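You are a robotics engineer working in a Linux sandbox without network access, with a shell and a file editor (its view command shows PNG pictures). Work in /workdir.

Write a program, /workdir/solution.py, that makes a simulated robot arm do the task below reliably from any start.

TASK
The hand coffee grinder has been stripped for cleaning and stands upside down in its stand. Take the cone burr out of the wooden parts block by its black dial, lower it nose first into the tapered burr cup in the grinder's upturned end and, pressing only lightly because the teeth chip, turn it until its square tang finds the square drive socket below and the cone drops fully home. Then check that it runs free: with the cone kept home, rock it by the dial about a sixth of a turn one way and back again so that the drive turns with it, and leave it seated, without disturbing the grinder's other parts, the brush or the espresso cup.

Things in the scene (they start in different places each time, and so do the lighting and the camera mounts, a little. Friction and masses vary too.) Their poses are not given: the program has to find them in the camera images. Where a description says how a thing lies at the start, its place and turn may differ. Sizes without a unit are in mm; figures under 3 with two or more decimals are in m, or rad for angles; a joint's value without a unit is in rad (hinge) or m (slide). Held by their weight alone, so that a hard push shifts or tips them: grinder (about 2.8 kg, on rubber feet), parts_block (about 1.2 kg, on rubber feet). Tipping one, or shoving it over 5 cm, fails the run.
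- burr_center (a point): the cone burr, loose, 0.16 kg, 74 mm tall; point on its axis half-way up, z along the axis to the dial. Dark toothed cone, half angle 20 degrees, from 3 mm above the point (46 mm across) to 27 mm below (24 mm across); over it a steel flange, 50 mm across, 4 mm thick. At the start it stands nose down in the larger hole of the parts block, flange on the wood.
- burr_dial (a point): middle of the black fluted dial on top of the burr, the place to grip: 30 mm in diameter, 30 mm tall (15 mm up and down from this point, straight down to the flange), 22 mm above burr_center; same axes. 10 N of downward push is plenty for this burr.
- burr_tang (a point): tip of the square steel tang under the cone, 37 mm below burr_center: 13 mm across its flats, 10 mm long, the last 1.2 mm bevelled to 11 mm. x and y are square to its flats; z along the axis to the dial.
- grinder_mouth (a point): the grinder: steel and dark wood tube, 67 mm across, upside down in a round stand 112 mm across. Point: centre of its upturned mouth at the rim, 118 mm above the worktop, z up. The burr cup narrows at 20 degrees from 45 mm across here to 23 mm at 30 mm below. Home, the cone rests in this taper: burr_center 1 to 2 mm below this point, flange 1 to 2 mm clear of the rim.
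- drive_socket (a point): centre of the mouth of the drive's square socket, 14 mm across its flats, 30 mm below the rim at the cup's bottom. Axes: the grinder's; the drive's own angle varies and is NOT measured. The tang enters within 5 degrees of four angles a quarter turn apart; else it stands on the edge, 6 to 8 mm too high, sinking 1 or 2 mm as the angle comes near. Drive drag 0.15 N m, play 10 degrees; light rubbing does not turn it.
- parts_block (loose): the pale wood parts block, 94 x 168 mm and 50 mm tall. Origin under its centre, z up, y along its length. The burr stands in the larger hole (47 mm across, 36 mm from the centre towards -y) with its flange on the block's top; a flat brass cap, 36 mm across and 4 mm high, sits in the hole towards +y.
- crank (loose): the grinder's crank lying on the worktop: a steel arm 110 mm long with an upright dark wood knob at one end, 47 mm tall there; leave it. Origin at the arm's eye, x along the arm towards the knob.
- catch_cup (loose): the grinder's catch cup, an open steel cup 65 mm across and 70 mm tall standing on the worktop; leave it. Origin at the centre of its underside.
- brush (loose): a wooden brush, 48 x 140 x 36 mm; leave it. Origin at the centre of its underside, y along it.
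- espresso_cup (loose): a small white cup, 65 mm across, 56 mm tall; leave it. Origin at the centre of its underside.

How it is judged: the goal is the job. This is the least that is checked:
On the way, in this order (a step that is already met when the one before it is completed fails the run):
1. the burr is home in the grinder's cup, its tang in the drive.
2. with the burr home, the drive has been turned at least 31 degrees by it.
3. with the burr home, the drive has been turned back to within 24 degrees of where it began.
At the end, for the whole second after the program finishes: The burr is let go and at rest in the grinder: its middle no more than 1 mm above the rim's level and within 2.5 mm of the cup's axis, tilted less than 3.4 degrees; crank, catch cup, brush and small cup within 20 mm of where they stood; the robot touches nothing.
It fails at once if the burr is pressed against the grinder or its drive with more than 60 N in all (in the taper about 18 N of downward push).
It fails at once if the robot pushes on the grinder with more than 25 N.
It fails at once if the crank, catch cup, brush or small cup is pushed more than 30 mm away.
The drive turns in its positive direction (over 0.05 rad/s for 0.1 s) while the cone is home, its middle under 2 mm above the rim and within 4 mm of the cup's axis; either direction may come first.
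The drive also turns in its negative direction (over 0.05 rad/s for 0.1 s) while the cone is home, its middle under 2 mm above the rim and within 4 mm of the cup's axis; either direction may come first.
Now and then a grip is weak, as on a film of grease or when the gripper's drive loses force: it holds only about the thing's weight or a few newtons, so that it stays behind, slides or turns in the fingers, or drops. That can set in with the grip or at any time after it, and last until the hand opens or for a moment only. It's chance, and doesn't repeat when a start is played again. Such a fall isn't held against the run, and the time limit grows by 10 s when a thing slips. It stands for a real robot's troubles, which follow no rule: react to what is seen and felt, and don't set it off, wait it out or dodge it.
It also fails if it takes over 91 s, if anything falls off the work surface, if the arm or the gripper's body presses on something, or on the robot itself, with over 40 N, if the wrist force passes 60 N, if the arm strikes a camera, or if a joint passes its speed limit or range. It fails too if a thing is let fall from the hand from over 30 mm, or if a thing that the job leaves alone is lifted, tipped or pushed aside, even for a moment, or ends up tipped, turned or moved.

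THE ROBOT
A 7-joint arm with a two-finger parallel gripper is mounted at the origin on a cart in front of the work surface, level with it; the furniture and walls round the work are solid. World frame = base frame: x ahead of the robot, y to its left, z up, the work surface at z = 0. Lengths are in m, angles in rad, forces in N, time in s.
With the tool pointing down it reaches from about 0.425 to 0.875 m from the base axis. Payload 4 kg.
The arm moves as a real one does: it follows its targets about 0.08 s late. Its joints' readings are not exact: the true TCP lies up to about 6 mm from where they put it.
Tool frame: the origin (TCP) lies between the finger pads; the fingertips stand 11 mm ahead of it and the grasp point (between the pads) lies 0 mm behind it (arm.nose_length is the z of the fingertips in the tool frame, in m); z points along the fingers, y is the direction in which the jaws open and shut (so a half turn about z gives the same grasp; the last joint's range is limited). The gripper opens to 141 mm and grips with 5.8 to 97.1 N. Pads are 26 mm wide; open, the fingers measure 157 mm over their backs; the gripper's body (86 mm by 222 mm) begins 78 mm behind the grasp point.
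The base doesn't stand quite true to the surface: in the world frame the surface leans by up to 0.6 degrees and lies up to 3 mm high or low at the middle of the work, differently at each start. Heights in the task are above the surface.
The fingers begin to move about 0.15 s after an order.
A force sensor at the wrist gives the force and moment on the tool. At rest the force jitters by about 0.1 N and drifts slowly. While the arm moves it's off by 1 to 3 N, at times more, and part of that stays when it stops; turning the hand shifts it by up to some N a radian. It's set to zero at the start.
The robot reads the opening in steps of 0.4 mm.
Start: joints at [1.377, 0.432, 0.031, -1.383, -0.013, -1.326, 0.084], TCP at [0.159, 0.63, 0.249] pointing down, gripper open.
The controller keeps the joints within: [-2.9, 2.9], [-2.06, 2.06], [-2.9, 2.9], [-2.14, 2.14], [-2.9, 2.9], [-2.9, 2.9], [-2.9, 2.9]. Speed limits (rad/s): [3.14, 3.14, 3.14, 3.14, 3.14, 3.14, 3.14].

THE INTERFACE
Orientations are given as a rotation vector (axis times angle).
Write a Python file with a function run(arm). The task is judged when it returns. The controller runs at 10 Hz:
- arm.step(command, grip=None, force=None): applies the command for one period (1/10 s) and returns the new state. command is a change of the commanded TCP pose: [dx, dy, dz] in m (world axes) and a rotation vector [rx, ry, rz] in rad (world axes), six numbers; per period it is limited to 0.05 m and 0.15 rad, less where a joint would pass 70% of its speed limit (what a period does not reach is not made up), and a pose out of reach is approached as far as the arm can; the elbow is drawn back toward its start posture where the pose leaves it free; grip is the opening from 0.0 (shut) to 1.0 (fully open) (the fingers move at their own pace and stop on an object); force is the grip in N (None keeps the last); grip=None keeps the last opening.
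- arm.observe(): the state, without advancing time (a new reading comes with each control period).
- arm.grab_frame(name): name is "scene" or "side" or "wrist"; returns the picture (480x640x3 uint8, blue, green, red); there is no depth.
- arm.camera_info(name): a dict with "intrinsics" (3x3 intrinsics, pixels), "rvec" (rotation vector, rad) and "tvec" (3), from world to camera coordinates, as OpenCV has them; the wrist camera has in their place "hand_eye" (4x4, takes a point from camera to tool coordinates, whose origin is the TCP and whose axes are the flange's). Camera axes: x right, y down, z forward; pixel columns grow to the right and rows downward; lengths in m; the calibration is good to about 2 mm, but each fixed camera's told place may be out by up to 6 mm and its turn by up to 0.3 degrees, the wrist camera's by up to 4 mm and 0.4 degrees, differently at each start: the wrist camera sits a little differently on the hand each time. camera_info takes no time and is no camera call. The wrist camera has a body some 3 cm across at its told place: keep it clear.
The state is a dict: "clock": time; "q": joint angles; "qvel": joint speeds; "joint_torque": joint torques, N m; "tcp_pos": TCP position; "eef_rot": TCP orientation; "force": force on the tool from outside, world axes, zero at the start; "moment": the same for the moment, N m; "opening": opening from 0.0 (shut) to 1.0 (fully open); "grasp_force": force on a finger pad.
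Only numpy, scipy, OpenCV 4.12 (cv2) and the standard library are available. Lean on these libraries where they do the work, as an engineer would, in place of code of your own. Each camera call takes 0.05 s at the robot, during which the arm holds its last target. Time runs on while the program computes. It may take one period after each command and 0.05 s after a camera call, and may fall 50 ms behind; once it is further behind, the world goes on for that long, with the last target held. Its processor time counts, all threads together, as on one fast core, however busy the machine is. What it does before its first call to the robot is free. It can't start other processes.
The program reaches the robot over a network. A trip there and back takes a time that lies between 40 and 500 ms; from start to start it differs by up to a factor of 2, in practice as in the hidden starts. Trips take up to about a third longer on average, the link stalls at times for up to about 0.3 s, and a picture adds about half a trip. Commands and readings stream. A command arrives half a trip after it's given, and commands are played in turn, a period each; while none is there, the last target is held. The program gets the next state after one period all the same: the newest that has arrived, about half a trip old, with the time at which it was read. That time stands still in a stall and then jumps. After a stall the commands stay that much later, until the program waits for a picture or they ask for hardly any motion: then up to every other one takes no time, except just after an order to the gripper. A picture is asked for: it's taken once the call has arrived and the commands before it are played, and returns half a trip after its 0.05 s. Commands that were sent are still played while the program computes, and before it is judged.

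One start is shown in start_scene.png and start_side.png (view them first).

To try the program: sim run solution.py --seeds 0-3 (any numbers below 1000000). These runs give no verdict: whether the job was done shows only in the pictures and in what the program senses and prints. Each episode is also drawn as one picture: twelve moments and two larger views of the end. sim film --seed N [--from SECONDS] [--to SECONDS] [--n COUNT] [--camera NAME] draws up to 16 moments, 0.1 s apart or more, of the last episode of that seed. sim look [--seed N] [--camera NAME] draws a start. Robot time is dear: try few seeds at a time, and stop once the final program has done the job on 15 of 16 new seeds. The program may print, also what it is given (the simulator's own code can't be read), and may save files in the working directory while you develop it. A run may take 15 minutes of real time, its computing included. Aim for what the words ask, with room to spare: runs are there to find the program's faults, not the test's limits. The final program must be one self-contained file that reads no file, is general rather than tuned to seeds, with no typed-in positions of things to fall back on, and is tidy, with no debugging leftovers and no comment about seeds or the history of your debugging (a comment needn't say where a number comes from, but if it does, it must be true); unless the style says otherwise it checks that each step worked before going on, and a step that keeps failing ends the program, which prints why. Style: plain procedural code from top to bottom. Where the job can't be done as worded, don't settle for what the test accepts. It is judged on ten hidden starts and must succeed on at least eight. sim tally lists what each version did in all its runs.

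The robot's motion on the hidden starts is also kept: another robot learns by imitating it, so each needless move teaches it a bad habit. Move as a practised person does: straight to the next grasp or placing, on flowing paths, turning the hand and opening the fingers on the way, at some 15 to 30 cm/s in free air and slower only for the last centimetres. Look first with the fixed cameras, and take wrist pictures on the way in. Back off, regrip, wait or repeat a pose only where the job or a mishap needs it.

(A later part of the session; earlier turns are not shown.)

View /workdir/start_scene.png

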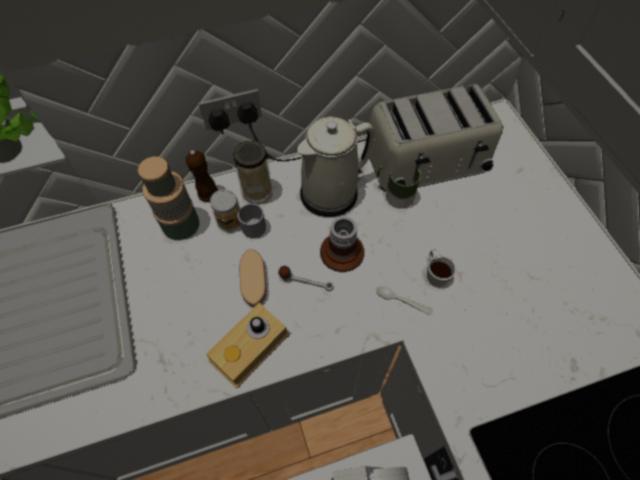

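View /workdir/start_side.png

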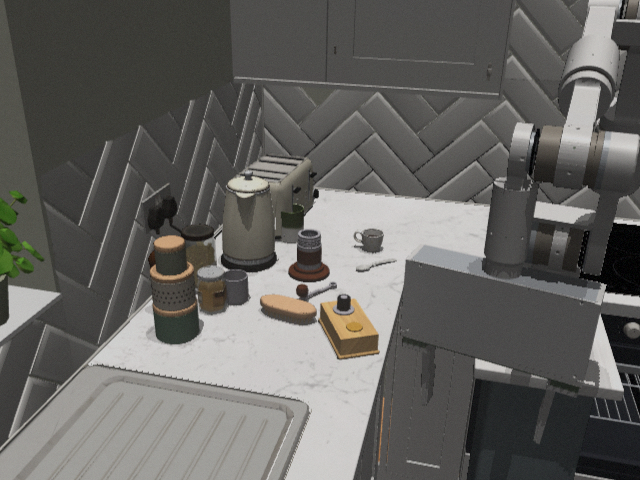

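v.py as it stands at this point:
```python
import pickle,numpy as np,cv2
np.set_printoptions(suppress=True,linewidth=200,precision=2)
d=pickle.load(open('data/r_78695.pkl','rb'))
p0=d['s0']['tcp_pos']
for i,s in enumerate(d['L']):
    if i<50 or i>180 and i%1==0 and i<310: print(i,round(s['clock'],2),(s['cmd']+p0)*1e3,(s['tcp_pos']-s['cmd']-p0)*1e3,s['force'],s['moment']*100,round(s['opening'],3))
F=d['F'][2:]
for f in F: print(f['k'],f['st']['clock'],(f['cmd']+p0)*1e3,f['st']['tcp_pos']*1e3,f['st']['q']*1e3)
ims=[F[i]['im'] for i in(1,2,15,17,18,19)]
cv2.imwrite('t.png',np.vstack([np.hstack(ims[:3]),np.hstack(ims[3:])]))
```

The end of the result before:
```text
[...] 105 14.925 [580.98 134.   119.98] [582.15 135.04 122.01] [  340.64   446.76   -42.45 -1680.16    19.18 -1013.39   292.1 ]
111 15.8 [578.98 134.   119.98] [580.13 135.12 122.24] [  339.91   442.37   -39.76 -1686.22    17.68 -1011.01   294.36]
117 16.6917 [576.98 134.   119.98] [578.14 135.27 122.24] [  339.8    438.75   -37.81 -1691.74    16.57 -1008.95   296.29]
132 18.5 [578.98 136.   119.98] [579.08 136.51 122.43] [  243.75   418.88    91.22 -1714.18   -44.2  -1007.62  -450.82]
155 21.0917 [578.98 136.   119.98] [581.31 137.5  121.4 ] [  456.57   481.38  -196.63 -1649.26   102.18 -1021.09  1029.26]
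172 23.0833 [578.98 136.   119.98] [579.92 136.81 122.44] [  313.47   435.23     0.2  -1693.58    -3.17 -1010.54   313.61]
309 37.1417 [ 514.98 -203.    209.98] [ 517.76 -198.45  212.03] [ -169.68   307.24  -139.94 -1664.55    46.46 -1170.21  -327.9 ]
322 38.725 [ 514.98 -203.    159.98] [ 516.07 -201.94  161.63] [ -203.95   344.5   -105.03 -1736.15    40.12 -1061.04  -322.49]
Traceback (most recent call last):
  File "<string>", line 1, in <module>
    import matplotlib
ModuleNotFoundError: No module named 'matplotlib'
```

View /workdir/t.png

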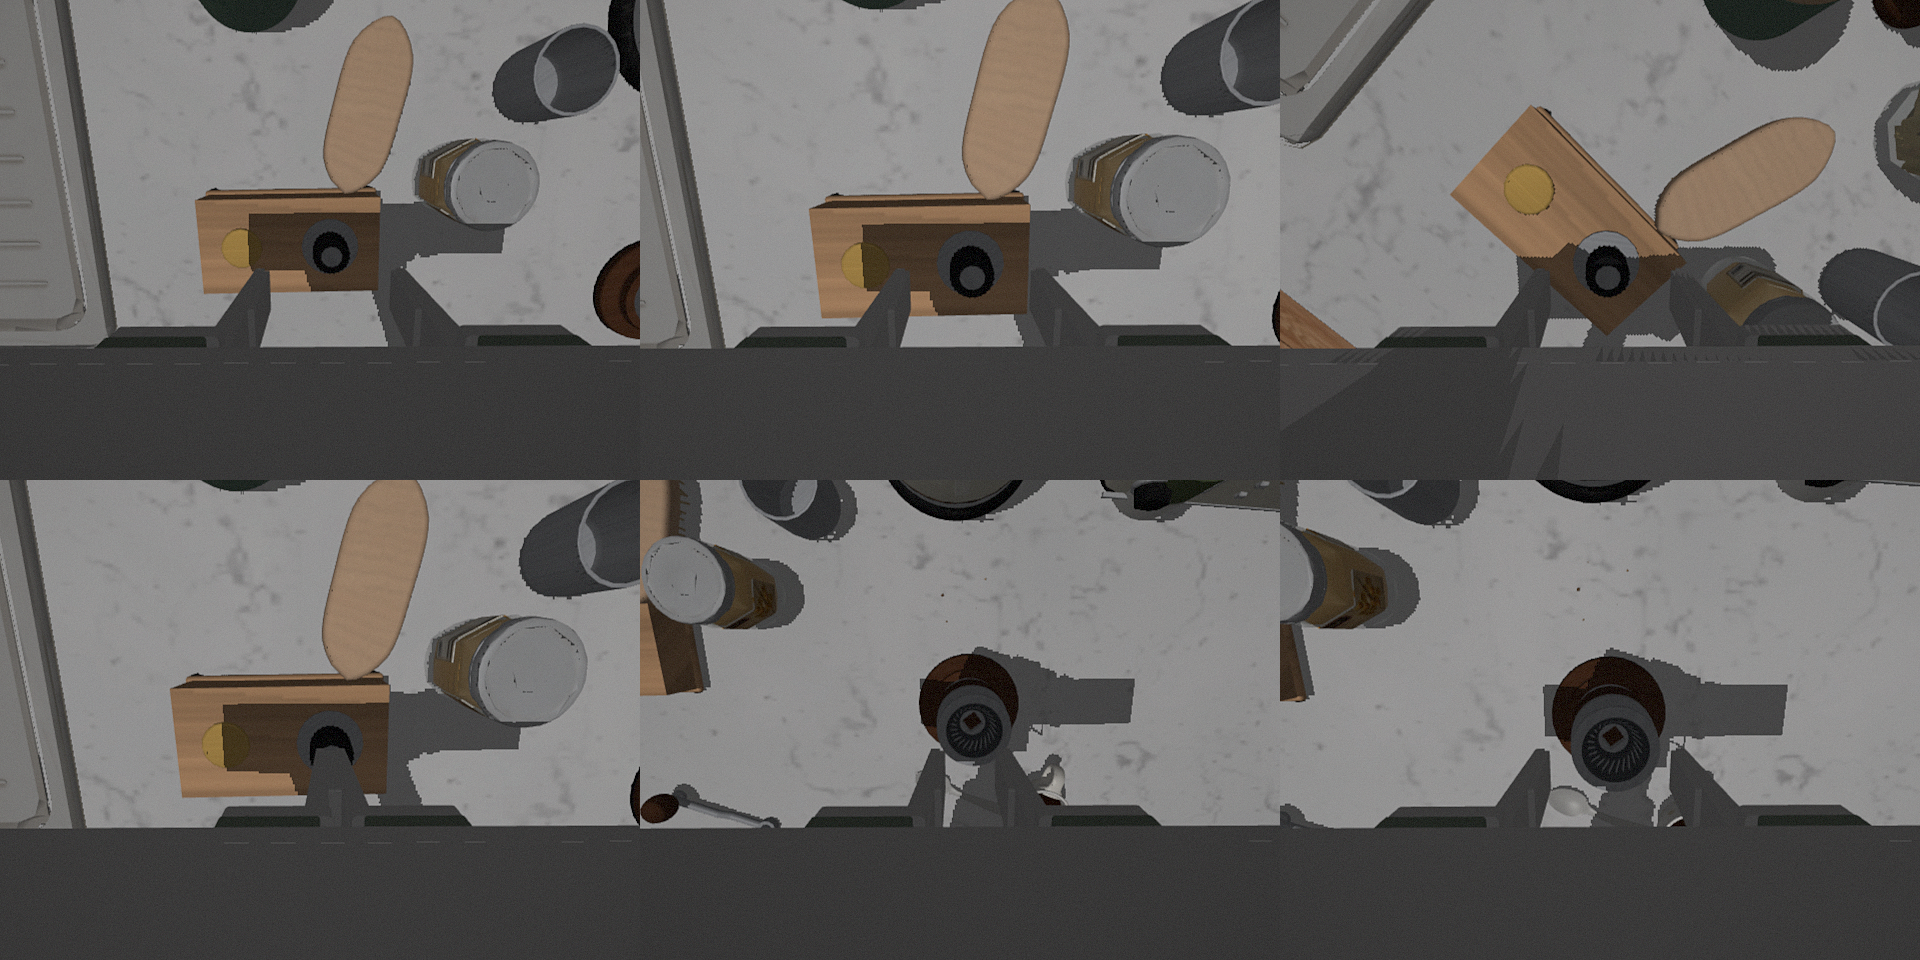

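```bash
cd /workdir; cat > v.py <<'E'
import pickle,numpy as np,cv2
np.set_printoptions(suppress=True,linewidth=220,precision=2)
d=pickle.load(open('data/r_78695.pkl','rb'))
p0=d['s0']['tcp_pos']
L=d['L']
for i in list(range(0,5))+list(range(87,118))+list(range(186,210))+list(range(240,282)):
    s=L[i];print(i,round(s['clock'],2),(s['cmd']+p0)*1e3,(s['tcp_pos'])*1e3,s['q'][[0,1,2,3,5]]*1e3,s['joint_torque'][[0,1,2,3,5]],s['force'][2].round(1))
F=d['F'][2:]
ref=cv2.cvtColor(F[2]['im'],cv2.COLOR_BGR2GRAY).astype('f4')[225:300,295:365]
for f in F[2:15]:
    g=cv2.cvtColor(f['im'],cv2.COLOR_BGR2GRAY).astype('f4')
    r=cv2.matchTemplate(g,ref,cv2.TM_CCOEFF_NORMED);y,x=np.unravel_index(r.argmax(),r.shape)
    W=np.array([[1,0,x],[0,1,y]],'f4');_,W=cv2.findTransformECC(ref,g,W,cv2.MOTION_TRANSLATION)
    print((f['cmd']+p0)*1e3,f['st']['tcp_pos']*1e3,(W[::-1,2]-[225,295])*.255/356*1e3)
E
python v.py
```

```text
0 0.69 [158.99 627.67 246.98] [157.65 629.27 247.25] [ 1375.32   432.49    34.15 -1388.15 -1323.97] [ -0.28 -44.17  -2.11  14.72  -0.11] 0.1
1 0.78 [162.99 622.99 246.25] [157.65 629.27 247.25] [ 1375.31   432.49    34.15 -1388.15 -1323.97] [ -0.59 -44.88  -2.31  14.33  -0.09] -0.0
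2 0.88 [169.42 615.46 245.07] [157.8  629.27 247.91] [ 1375.71   431.5     33.44 -1388.17 -1323.7 ] [ -1.89 -44.99  -3.89  11.37   0.32] 0.2
3 0.99 [178.09 605.3  243.48] [158.67 626.55 248.41] [ 1378.05   426.84    28.35 -1394.51 -1321.25] [ -4.96 -43.51  -5.36  11.63   0.67] -0.0
4 1.09 [188.83 592.74 241.51] [164.62 620.57 247.67] [ 1372.47   419.85    20.41 -1407.08 -1314.94] [ -2.42 -44.18  -4.16  11.48   0.59] 0.1
87 12.35 [579.5  134.   119.98] [580.15 135.05 122.24] [  354.31   446.15   -59.53 -1682.27 -1011.63] [ -1.95 -42.18   0.06  10.13   0.64] -0.4
88 12.46 [580.46 134.   119.98] [580.15 135.05 122.24] [  354.3    446.16   -59.53 -1682.27 -1011.63] [ -2.04 -41.81   0.32  10.32   0.64] -0.4
89 12.56 [580.98 134.   119.98] [580.23 134.99 122.2 ] [  353.46   446.16   -58.58 -1682.27 -1011.64] [ -2.05 -39.08   0.04  12.02   0.43] -0.3
90 12.66 [580.98 134.   119.98] [580.41 134.77 122.14] [  351.94   446.16   -57.16 -1682.27 -1011.63] [ -1.96 -34.2    0.07  15.23   0.02] 0.0
91 12.76 [580.98 134.   119.98] [580.57 134.56 122.12] [  350.53   446.18   -55.85 -1682.14 -1011.84] [ -1.85 -31.13   0.09  16.99  -0.37] -0.2
92 12.86 [580.98 134.   119.98] [581.24 134.69 122.52] [  349.6    446.16   -54.74 -1681.   -1012.04] [ -1.93 -29.66   0.09  16.7   -0.61] -0.3
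93 13.25 [581.5  134.   119.98] [582.24 135.07 123.19] [  347.79   446.18   -52.2  -1678.92 -1013.06] [ -1.96 -22.84   0.1   16.71  -0.61] 0.2
94 13.35 [582.46 134.   119.98] [582.23 135.07 122.84] [  347.78   446.86   -52.2  -1678.78 -1013.09] [ -2.09 -23.29   0.31  17.06  -0.66] 0.2
95 13.44 [582.98 134.   119.98] [582.45 135.07 122.57] [  347.13   447.7    -51.5  -1678.09 -1013.51] [ -2.06 -23.35   0.07  16.87  -0.59] -0.0
96 13.55 [582.98 134.   119.98] [583.32 135.07 122.39] [  345.7    449.2    -50.18 -1676.07 -1014.25] [ -1.93 -23.58   0.08  16.73  -0.63] -0.0
97 13.64 [582.98 134.   119.98] [583.96 135.03 122.3 ] [  344.53   450.19   -49.13 -1674.64 -1014.78] [ -1.9  -23.62   0.09  16.71  -0.63] -0.3
98 13.74 [582.98 134.   119.98] [584.17 135.01 122.24] [  343.65   450.47   -48.15 -1674.25 -1014.99] [ -1.94 -23.7    0.11  16.7   -0.62] -0.1
99 14.13 [582.46 134.   119.98] [584.31 135.09 122.17] [  342.16   450.46   -46.05 -1674.25 -1015.03] [ -1.96 -25.79   0.13  15.76  -0.59] -0.1
100 14.23 [581.5  134.   119.98] [584.32 135.09 122.17] [  342.16   450.47   -46.05 -1674.25 -1015.02] [ -2.06 -27.16   0.3   15.13  -0.55] 0.1
101 14.33 [580.98 134.   119.98] [584.34 135.2  122.15] [  342.07   450.47   -45.65 -1674.24 -1015.02] [ -1.91 -32.06   0.14  12.53  -0.28] 0.0
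102 14.43 [580.98 134.   119.98] [584.27 135.43 122.06] [  342.08   450.43   -45.08 -1674.5  -1014.78] [ -1.66 -38.59   0.11   9.87   0.16] -0.2
103 14.53 [580.98 134.   119.98] [583.17 135.28 121.2 ] [  342.07   450.44   -44.59 -1676.72 -1014.35] [ -2.12 -42.83   0.13  10.21   0.52] 0.2
104 14.63 [580.98 134.   119.98] [582.19 135.13 121.03] [  341.8    449.59   -43.93 -1678.44 -1014.73] [ -2.01 -42.55   0.11  10.21   0.79] -0.4
105 15.02 [580.46 134.   119.98] [582.14 135.04 122.14] [  340.61   446.42   -42.42 -1680.34 -1013.24] [ -1.96 -42.26   0.14  10.13   0.67] -0.3
106 15.12 [579.5  134.   119.98] [582.14 135.03 122.22] [  340.61   446.21   -42.42 -1680.47 -1013.09] [ -1.96 -42.44   0.23  10.06   0.63] -0.1
107 15.22 [578.98 134.   119.98] [581.84 134.94 122.24] [  340.54   445.6    -42.27 -1681.36 -1012.74] [ -1.78 -42.37   0.23  10.1    0.65] -0.2
108 15.32 [578.98 134.   119.98] [581.   134.94 122.24] [  340.57   444.13   -41.75 -1683.63 -1011.92] [ -1.15 -42.11   0.15  10.17   0.67] -0.3
109 15.43 [578.98 134.   119.98] [580.31 134.83 122.26] [  340.57   442.94   -41.43 -1685.43 -1011.43] [ -1.35 -41.97   0.19  10.2    0.65] -0.1
110 15.53 [578.98 134.   119.98] [580.12 134.98 122.27] [  340.56   442.53   -40.94 -1685.99 -1011.16] [ -2.1  -42.08   0.19  10.14   0.66] -0.4
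111 15.91 [578.46 134.   119.98] [580.13 135.09 122.23] [  339.84   442.37   -39.74 -1686.24 -1011.  ] [ -1.98 -42.12   0.19  10.13   0.62] -0.3
112 16.01 [577.5  134.   119.98] [580.14 135.06 122.23] [  339.8    442.37   -39.74 -1686.24 -1011.  ] [ -1.95 -42.97   0.27   9.95   0.67] -0.2
113 16.11 [576.98 134.   119.98] [579.82 134.96 122.2 ] [  339.79   441.75   -39.73 -1687.29 -1010.4 ] [ -1.72 -42.17   0.66  10.04   0.63] -0.3
114 16.21 [576.98 134.   119.98] [579.07 134.91 122.23] [  339.82   440.4    -39.31 -1689.29 -1009.75] [ -0.88 -41.87   0.13  10.16   0.65] -0.4
115 16.3 [576.98 134.   119.98] [578.44 134.8  122.25] [  339.79   439.37   -39.12 -1690.83 -1009.38] [ -0.76 -41.91   0.23  10.13   0.66] -0.2
116 16.4 [576.98 134.   119.98] [578.13 134.8  122.27] [  339.79   438.88   -38.78 -1691.55 -1009.33] [ -1.27 -41.87   0.24  10.13   0.71] -0.1
117 16.8 [577.02 134.04 119.98] [578.14 135.26 122.23] [  339.8    438.74   -37.81 -1691.75 -1008.94] [ -2.19 -41.94   0.18  10.12   0.61] 0.1
186 24.58 [578.98 136.   103.78] [579.98 136.98 106.13] [  320.86   454.71    -9.88 -1707.06  -977.72] [  1.61 -23.52  -4.09  10.75   0.59] -0.1
187 24.68 [578.98 136.   103.58] [579.92 136.96 106.07] [  321.32   454.83   -10.5  -1707.06  -977.71] [  1.63 -23.52  -4.11  11.06   0.57] -0.1
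188 24.77 [578.98 136.   103.38] [579.82 136.93 105.99] [  321.96   455.02   -11.36 -1707.07  -977.72] [  1.6  -23.45  -4.08  11.41   0.63] -0.2
189 24.88 [578.98 136.   103.18] [579.72 136.9  105.79] [  322.57   455.4    -12.18 -1707.07  -977.64] [  1.61 -23.52  -4.1   11.59   0.66] -0.1
190 24.98 [578.98 136.   102.98] [579.84 136.94 105.6 ] [  323.02   455.76   -12.78 -1707.06  -977.01] [  1.62 -23.55  -4.13  11.74   0.65] -0.0
191 25.07 [578.98 136.   102.78] [579.9  136.96 105.45] [  323.37   456.05   -13.26 -1707.06  -976.62] [  1.62 -23.54  -4.13  11.89   0.64] -0.1
192 25.18 [578.98 136.   102.58] [579.95 136.98 105.26] [  323.77   456.38   -13.8  -1707.06  -976.18] [  1.62 -23.56  -4.12  11.95   0.66] -0.2
193 25.28 [578.98 136.   102.38] [580.01 136.99 105.1 ] [  324.12   456.69   -14.29 -1707.06  -975.78] [  1.62 -23.58  -4.14  11.96   0.63] -0.0
194 25.38 [578.98 136.   102.18] [580.06 137.01 104.93] [  324.47   457.     -14.76 -1707.06  -975.38] [  1.63 -23.56  -4.14  11.95   0.64] -0.4
195 25.48 [578.98 136.   101.98] [580.12 137.03 104.77] [  324.8    457.29   -15.21 -1707.05  -974.98] [  1.62 -23.59  -4.15  11.88   0.66] -0.1
196 25.58 [578.98 136.   101.78] [580.17 137.05 104.6 ] [  325.13   457.59   -15.65 -1707.06  -974.58] [  1.62 -23.6   -4.15  11.74   0.65] -0.3
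197 25.67 [578.98 136.   101.58] [580.22 137.06 104.47] [  325.39   457.84   -16.   -1707.06  -974.25] [  1.63 -23.59  -4.15  11.62   0.63] 0.1
198 25.78 [578.98 136.   101.38] [580.3  137.09 104.28] [  325.74   458.19   -16.48 -1707.05  -973.78] [  1.63 -23.61  -4.15  11.35   0.63] 0.2
199 25.88 [578.98 136.   101.18] [580.35 137.11 104.14] [  326.01   458.46   -16.84 -1707.05  -973.42] [  1.63 -23.61  -4.16  11.12   0.65] 0.4
200 25.98 [578.98 136.   100.98] [580.42 137.13 103.96] [  326.31   458.77   -17.26 -1707.06  -972.99] [  1.61 -23.62  -4.15  10.74   0.66] 0.4
201 26.08 [578.98 136.   100.78] [580.48 137.15 103.8 ] [  326.58   459.06   -17.62 -1707.05  -972.59] [  1.64 -23.63  -4.18  10.36   0.64] 0.4
202 26.18 [578.98 136.   100.58] [580.54 137.17 103.66] [  326.82   459.32   -17.94 -1707.06  -972.22] [  1.62 -23.65  -4.16   9.95   0.65] 0.1
203 26.28 [578.98 136.   100.38] [580.61 137.19 103.48] [  327.09   459.62   -18.31 -1707.08  -971.76] [  1.62 -23.61  -4.2    9.69   0.62] 0.3
204 26.38 [578.98 136.   100.18] [580.38 137.12 103.14] [  327.34   459.91   -18.64 -1707.57  -971.42] [  1.62 -23.67  -4.18   9.86   0.65] -0.0
205 26.48 [578.98 136.    99.98] [580.28 137.08 102.87] [  327.57   460.19   -18.97 -1707.88  -971.01] [  1.62 -23.66  -4.18   9.85   0.63] 0.3
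206 26.58 [578.98 136.    99.78] [580.22 137.06 102.63] [  327.79   460.47   -19.27 -1708.11  -970.6 ] [  1.62 -23.66  -4.19   9.84   0.66] 0.1
207 26.68 [578.98 136.    99.58] [580.19 137.05 102.41] [  328.02   460.75   -19.57 -1708.29  -970.2 ] [  1.63 -23.66  -4.18   9.82   0.66] 0.0
208 26.78 [578.98 136.    99.38] [580.17 137.04 102.2 ] [  328.23   461.02   -19.86 -1708.46  -969.8 ] [  1.63 -23.66  -4.2    9.82   0.66] 0.1
209 26.88 [578.98 136.    99.18] [580.16 137.04 101.99] [  328.43   461.29   -20.13 -1708.6   -969.4 ] [  1.63 -23.67  -4.19   9.81   0.66] 0.0
240 29.98 [578.98 136.    92.98] [580.14 137.04  95.74] [  332.3    469.28   -25.41 -1713.24  -956.85] [  1.63 -23.84  -4.29   9.73   0.62] 0.1
241 30.08 [578.98 136.    92.78] [580.14 137.04  95.53] [  332.37   469.53   -25.5  -1713.4   -956.45] [  1.63 -23.85  -4.28   9.73   0.65] -0.1
242 30.15 [578.98 136.    92.58] [580.14 137.04  95.4 ] [  332.42   469.69   -25.56 -1713.51  -956.18] [  1.63 -23.86  -4.26   9.73   0.66] 0.2
243 30.15 [578.98 136.    92.38] [580.14 137.04  95.4 ] [  332.42   469.69   -25.56 -1713.51  -956.18] [  1.63 -23.86  -4.26   9.73   0.66] 0.2
244 30.38 [578.98 136.    92.18] [580.16 137.04  95.29] [  332.57   469.87   -25.76 -1713.57  -955.91] [  1.56 -22.92  -4.22   9.38   0.87] 1.7
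245 30.48 [578.98 136.    91.98] [580.17 137.04  95.26] [  332.62   469.9    -25.81 -1713.6   -955.81] [  1.48 -22.28  -4.19   9.17   1.  ] 3.2
246 30.58 [578.98 136.    91.78] [580.18 137.04  95.21] [  332.76   470.     -25.95 -1713.59  -955.73] [  1.37 -21.22  -4.14   8.8    1.3 ] 5.4
247 30.68 [578.98 136.    91.58] [580.19 137.04  95.19] [  332.86   470.05   -26.06 -1713.59  -955.66] [  1.3  -20.57  -4.13   8.58   1.45] 7.0
248 30.77 [578.98 136.    91.38] [580.19 137.04  95.17] [  332.94   470.08   -26.14 -1713.6   -955.62] [  1.28 -20.17  -4.11   8.44   1.55] 7.8
249 30.88 [578.98 136.    91.18] [580.2  137.05  95.16] [  333.03   470.12   -26.32 -1713.59  -955.54] [  1.28 -19.62  -4.     8.26   1.68] 9.1
250 30.98 [578.98 136.    90.98] [580.2  137.05  95.14] [  333.11   470.16   -26.43 -1713.58  -955.49] [  1.23 -19.14  -3.97   8.09   1.8 ] 10.0
251 31.08 [578.98 136.    90.98] [580.21 137.05  95.12] [  333.19   470.19   -26.54 -1713.58  -955.44] [  1.2  -18.66  -3.94   7.93   1.93] 10.9
252 31.18 [578.98 136.    90.98] [580.22 137.05  95.11] [  333.27   470.22   -26.64 -1713.58  -955.38] [  1.14 -18.17  -3.91   7.78   2.06] 12.0
253 31.28 [578.98 136.    90.98] [580.22 137.05  95.09] [  333.35   470.26   -26.74 -1713.58  -955.34] [  1.11 -17.84  -3.86   7.67   2.13] 12.7
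254 31.38 [578.98 136.    90.98] [580.22 137.05  95.09] [  333.41   470.26   -26.81 -1713.59  -955.31] [  1.13 -17.87  -3.89   7.7    2.15] 12.5
255 31.48 [578.98 136.    90.98] [580.22 137.05  95.09] [  333.47   470.26   -26.89 -1713.58  -955.3 ] [  1.13 -17.86  -3.9    7.71   2.12] 12.6
256 31.57 [578.98 136.    90.98] [580.22 137.04  95.09] [  333.51   470.27   -26.95 -1713.59  -955.28] [  1.12 -17.86  -3.9    7.72   2.13] 12.6
257 31.68 [578.98 136.    90.98] [580.22 137.04  95.09] [  333.55   470.27   -27.01 -1713.59  -955.26] [  1.13 -17.81  -3.88   7.75   2.13] 12.6
258 31.78 [578.98 136.    90.98] [580.22 137.05  95.1 ] [  333.6    470.27   -27.06 -1713.58  -955.25] [  1.14 -17.78  -3.89   7.75   2.12] 12.3
259 31.88 [578.98 136.    90.98] [580.22 137.04  95.1 ] [  333.64   470.27   -27.12 -1713.59  -955.23] [  1.14 -17.74  -3.88   7.78   2.12] 12.3
260 31.98 [578.98 136.    90.98] [580.22 137.05  95.1 ] [  333.68   470.27   -27.17 -1713.59  -955.22] [  1.14 -17.73  -3.9    7.78   2.09] 12.4
261 32.08 [578.98 136.    91.02] [580.22 137.04  95.1 ] [  333.71   470.27   -27.22 -1713.58  -955.21] [  1.15 -17.68  -3.89   7.79   2.1 ] 12.2
262 32.18 [578.98 136.    91.12] [580.22 137.04  95.1 ] [  333.74   470.27   -27.27 -1713.59  -955.19] [  1.15 -17.65  -3.89   7.82   2.11] 12.4
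263 32.27 [578.98 136.    91.29] [580.22 137.05  95.1 ] [  333.78   470.27   -27.31 -1713.59  -955.18] [  1.13 -17.7   -3.89   7.84   2.09] 12.1
264 32.38 [578.98 136.    91.51] [580.22 137.05  95.1 ] [  333.81   470.27   -27.36 -1713.59  -955.18] [  1.15 -17.92  -3.88   7.9    2.06] 12.2
265 32.48 [578.98 136.    91.76] [580.22 137.05  95.11] [  333.85   470.27   -27.4  -1713.58  -955.17] [  1.13 -18.44  -3.89   8.08   1.94] 12.1
266 32.58 [578.98 136.    92.04] [580.22 137.05  95.1 ] [  333.88   470.28   -27.44 -1713.59  -955.16] [  1.17 -19.11  -3.89   8.27   1.81] 12.1
267 32.68 [578.98 136.    92.33] [580.22 137.04  95.1 ] [  333.91   470.28   -27.48 -1713.59  -955.16] [  1.12 -19.89  -3.9    8.54   1.61] 12.2
268 32.78 [578.98 136.    92.63] [580.21 137.04  95.11] [  333.94   470.28   -27.51 -1713.59  -955.16] [  1.15 -20.8   -3.9    8.82   1.41] 12.1
269 32.88 [578.98 136.    92.92] [580.21 137.04  95.11] [  333.97   470.28   -27.55 -1713.58  -955.15] [  1.15 -21.73  -3.92   9.14   1.18] 12.1
270 32.98 [578.98 136.    93.2 ] [580.22 137.05  95.11] [  333.99   470.28   -27.57 -1713.58  -955.14] [  1.15 -22.72  -3.93   9.46   0.93] 12.1
271 33.08 [578.98 136.    93.45] [580.21 137.04  95.11] [  334.02   470.29   -27.61 -1713.58  -955.14] [  1.14 -23.71  -3.93   9.78   0.67] 12.0
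272 33.17 [578.98 136.    93.67] [580.21 137.04  95.11] [  334.04   470.29   -27.63 -1713.59  -955.13] [  1.15 -24.56  -3.94  10.06   0.45] 11.9
273 33.28 [578.98 136.    93.83] [580.2  137.04  95.11] [  334.07   470.29   -27.65 -1713.58  -955.17] [  1.14 -25.48  -3.96  10.37   0.32] 11.7
274 33.38 [578.98 136.    93.94] [580.18 137.04  95.11] [  334.07   470.31   -27.65 -1713.55  -955.28] [  1.17 -26.21  -3.98  10.63   0.14] 11.2
275 33.48 [578.98 136.    93.98] [580.17 137.04  95.12] [  334.08   470.32   -27.64 -1713.52  -955.35] [  1.19 -26.81  -4.03  10.84   0.03] 11.1
276 33.58 [578.98 136.    97.51] [580.16 137.04  95.12] [  334.09   470.32   -27.64 -1713.51  -955.4 ] [  1.21 -27.21  -4.07  10.99  -0.05] 11.0
277 33.68 [578.98 136.   107.08] [580.16 137.04  95.12] [  334.09   470.32   -27.64 -1713.5   -955.44] [  1.22 -27.41  -4.08  11.05  -0.12] 10.6
278 33.78 [578.98 136.   121.2 ] [580.12 137.03  95.13] [  334.09   470.35   -27.62 -1713.42  -955.69] [  1.26 -33.63  -4.09  12.65  -0.55] 9.6
279 33.88 [578.98 136.   138.33] [580.   137.    95.53] [  333.99   469.95   -27.56 -1712.96  -956.98] [  1.25 -46.48  -4.09  17.13  -1.37] -1.4
280 33.97 [578.98 136.   156.98] [576.94 136.1  101.25] [  333.95   463.43   -27.59 -1707.87  -977.51] [  1.14 -46.15  -3.93  17.68  -0.6 ] -1.1
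281 34.08 [578.98 136.   175.63] [577.97 136.69 118.61] [  334.02   444.94   -27.61 -1690.57 -1010.58] [  0.54 -43.2   -3.33  16.93  -0.69] 0.6
[578.98 136.   119.98] [579.74 136.82 120.1 ] [-0. -0.]
[578.98 138.   119.98] [580.16 138.98 122.26] [-0.13  2.16]
[578.98 140.   119.98] [580.16 140.99 122.25] [-0.15  4.25]
[578.98 142.   119.98] [580.16 142.99 122.25] [-0.14  6.34]
[578.98 140.   119.98] [580.15 141.04 122.24] [-0.12  4.25]
[578.98 138.   119.98] [580.15 139.04 122.24] [-0.07  2.13]
[578.98 136.   119.98] [580.15 137.04 122.24] [-0.07  0.02]
[578.98 134.   119.98] [580.15 135.04 122.24] [-0.05 -2.07]
[580.98 134.   119.98] [582.13 135.04 123.09] [ 1.49 -2.12]
[582.98 134.   119.98] [584.31 135.09 122.17] [ 3.99 -2.01]
[580.98 134.   119.98] [582.15 135.04 122.01] [ 2.05 -2.07]
[578.98 134.   119.98] [580.13 135.12 122.24] [-0.07 -1.98]
[576.98 134.   119.98] [578.14 135.27 122.24] [-1.55 -2.03]
```

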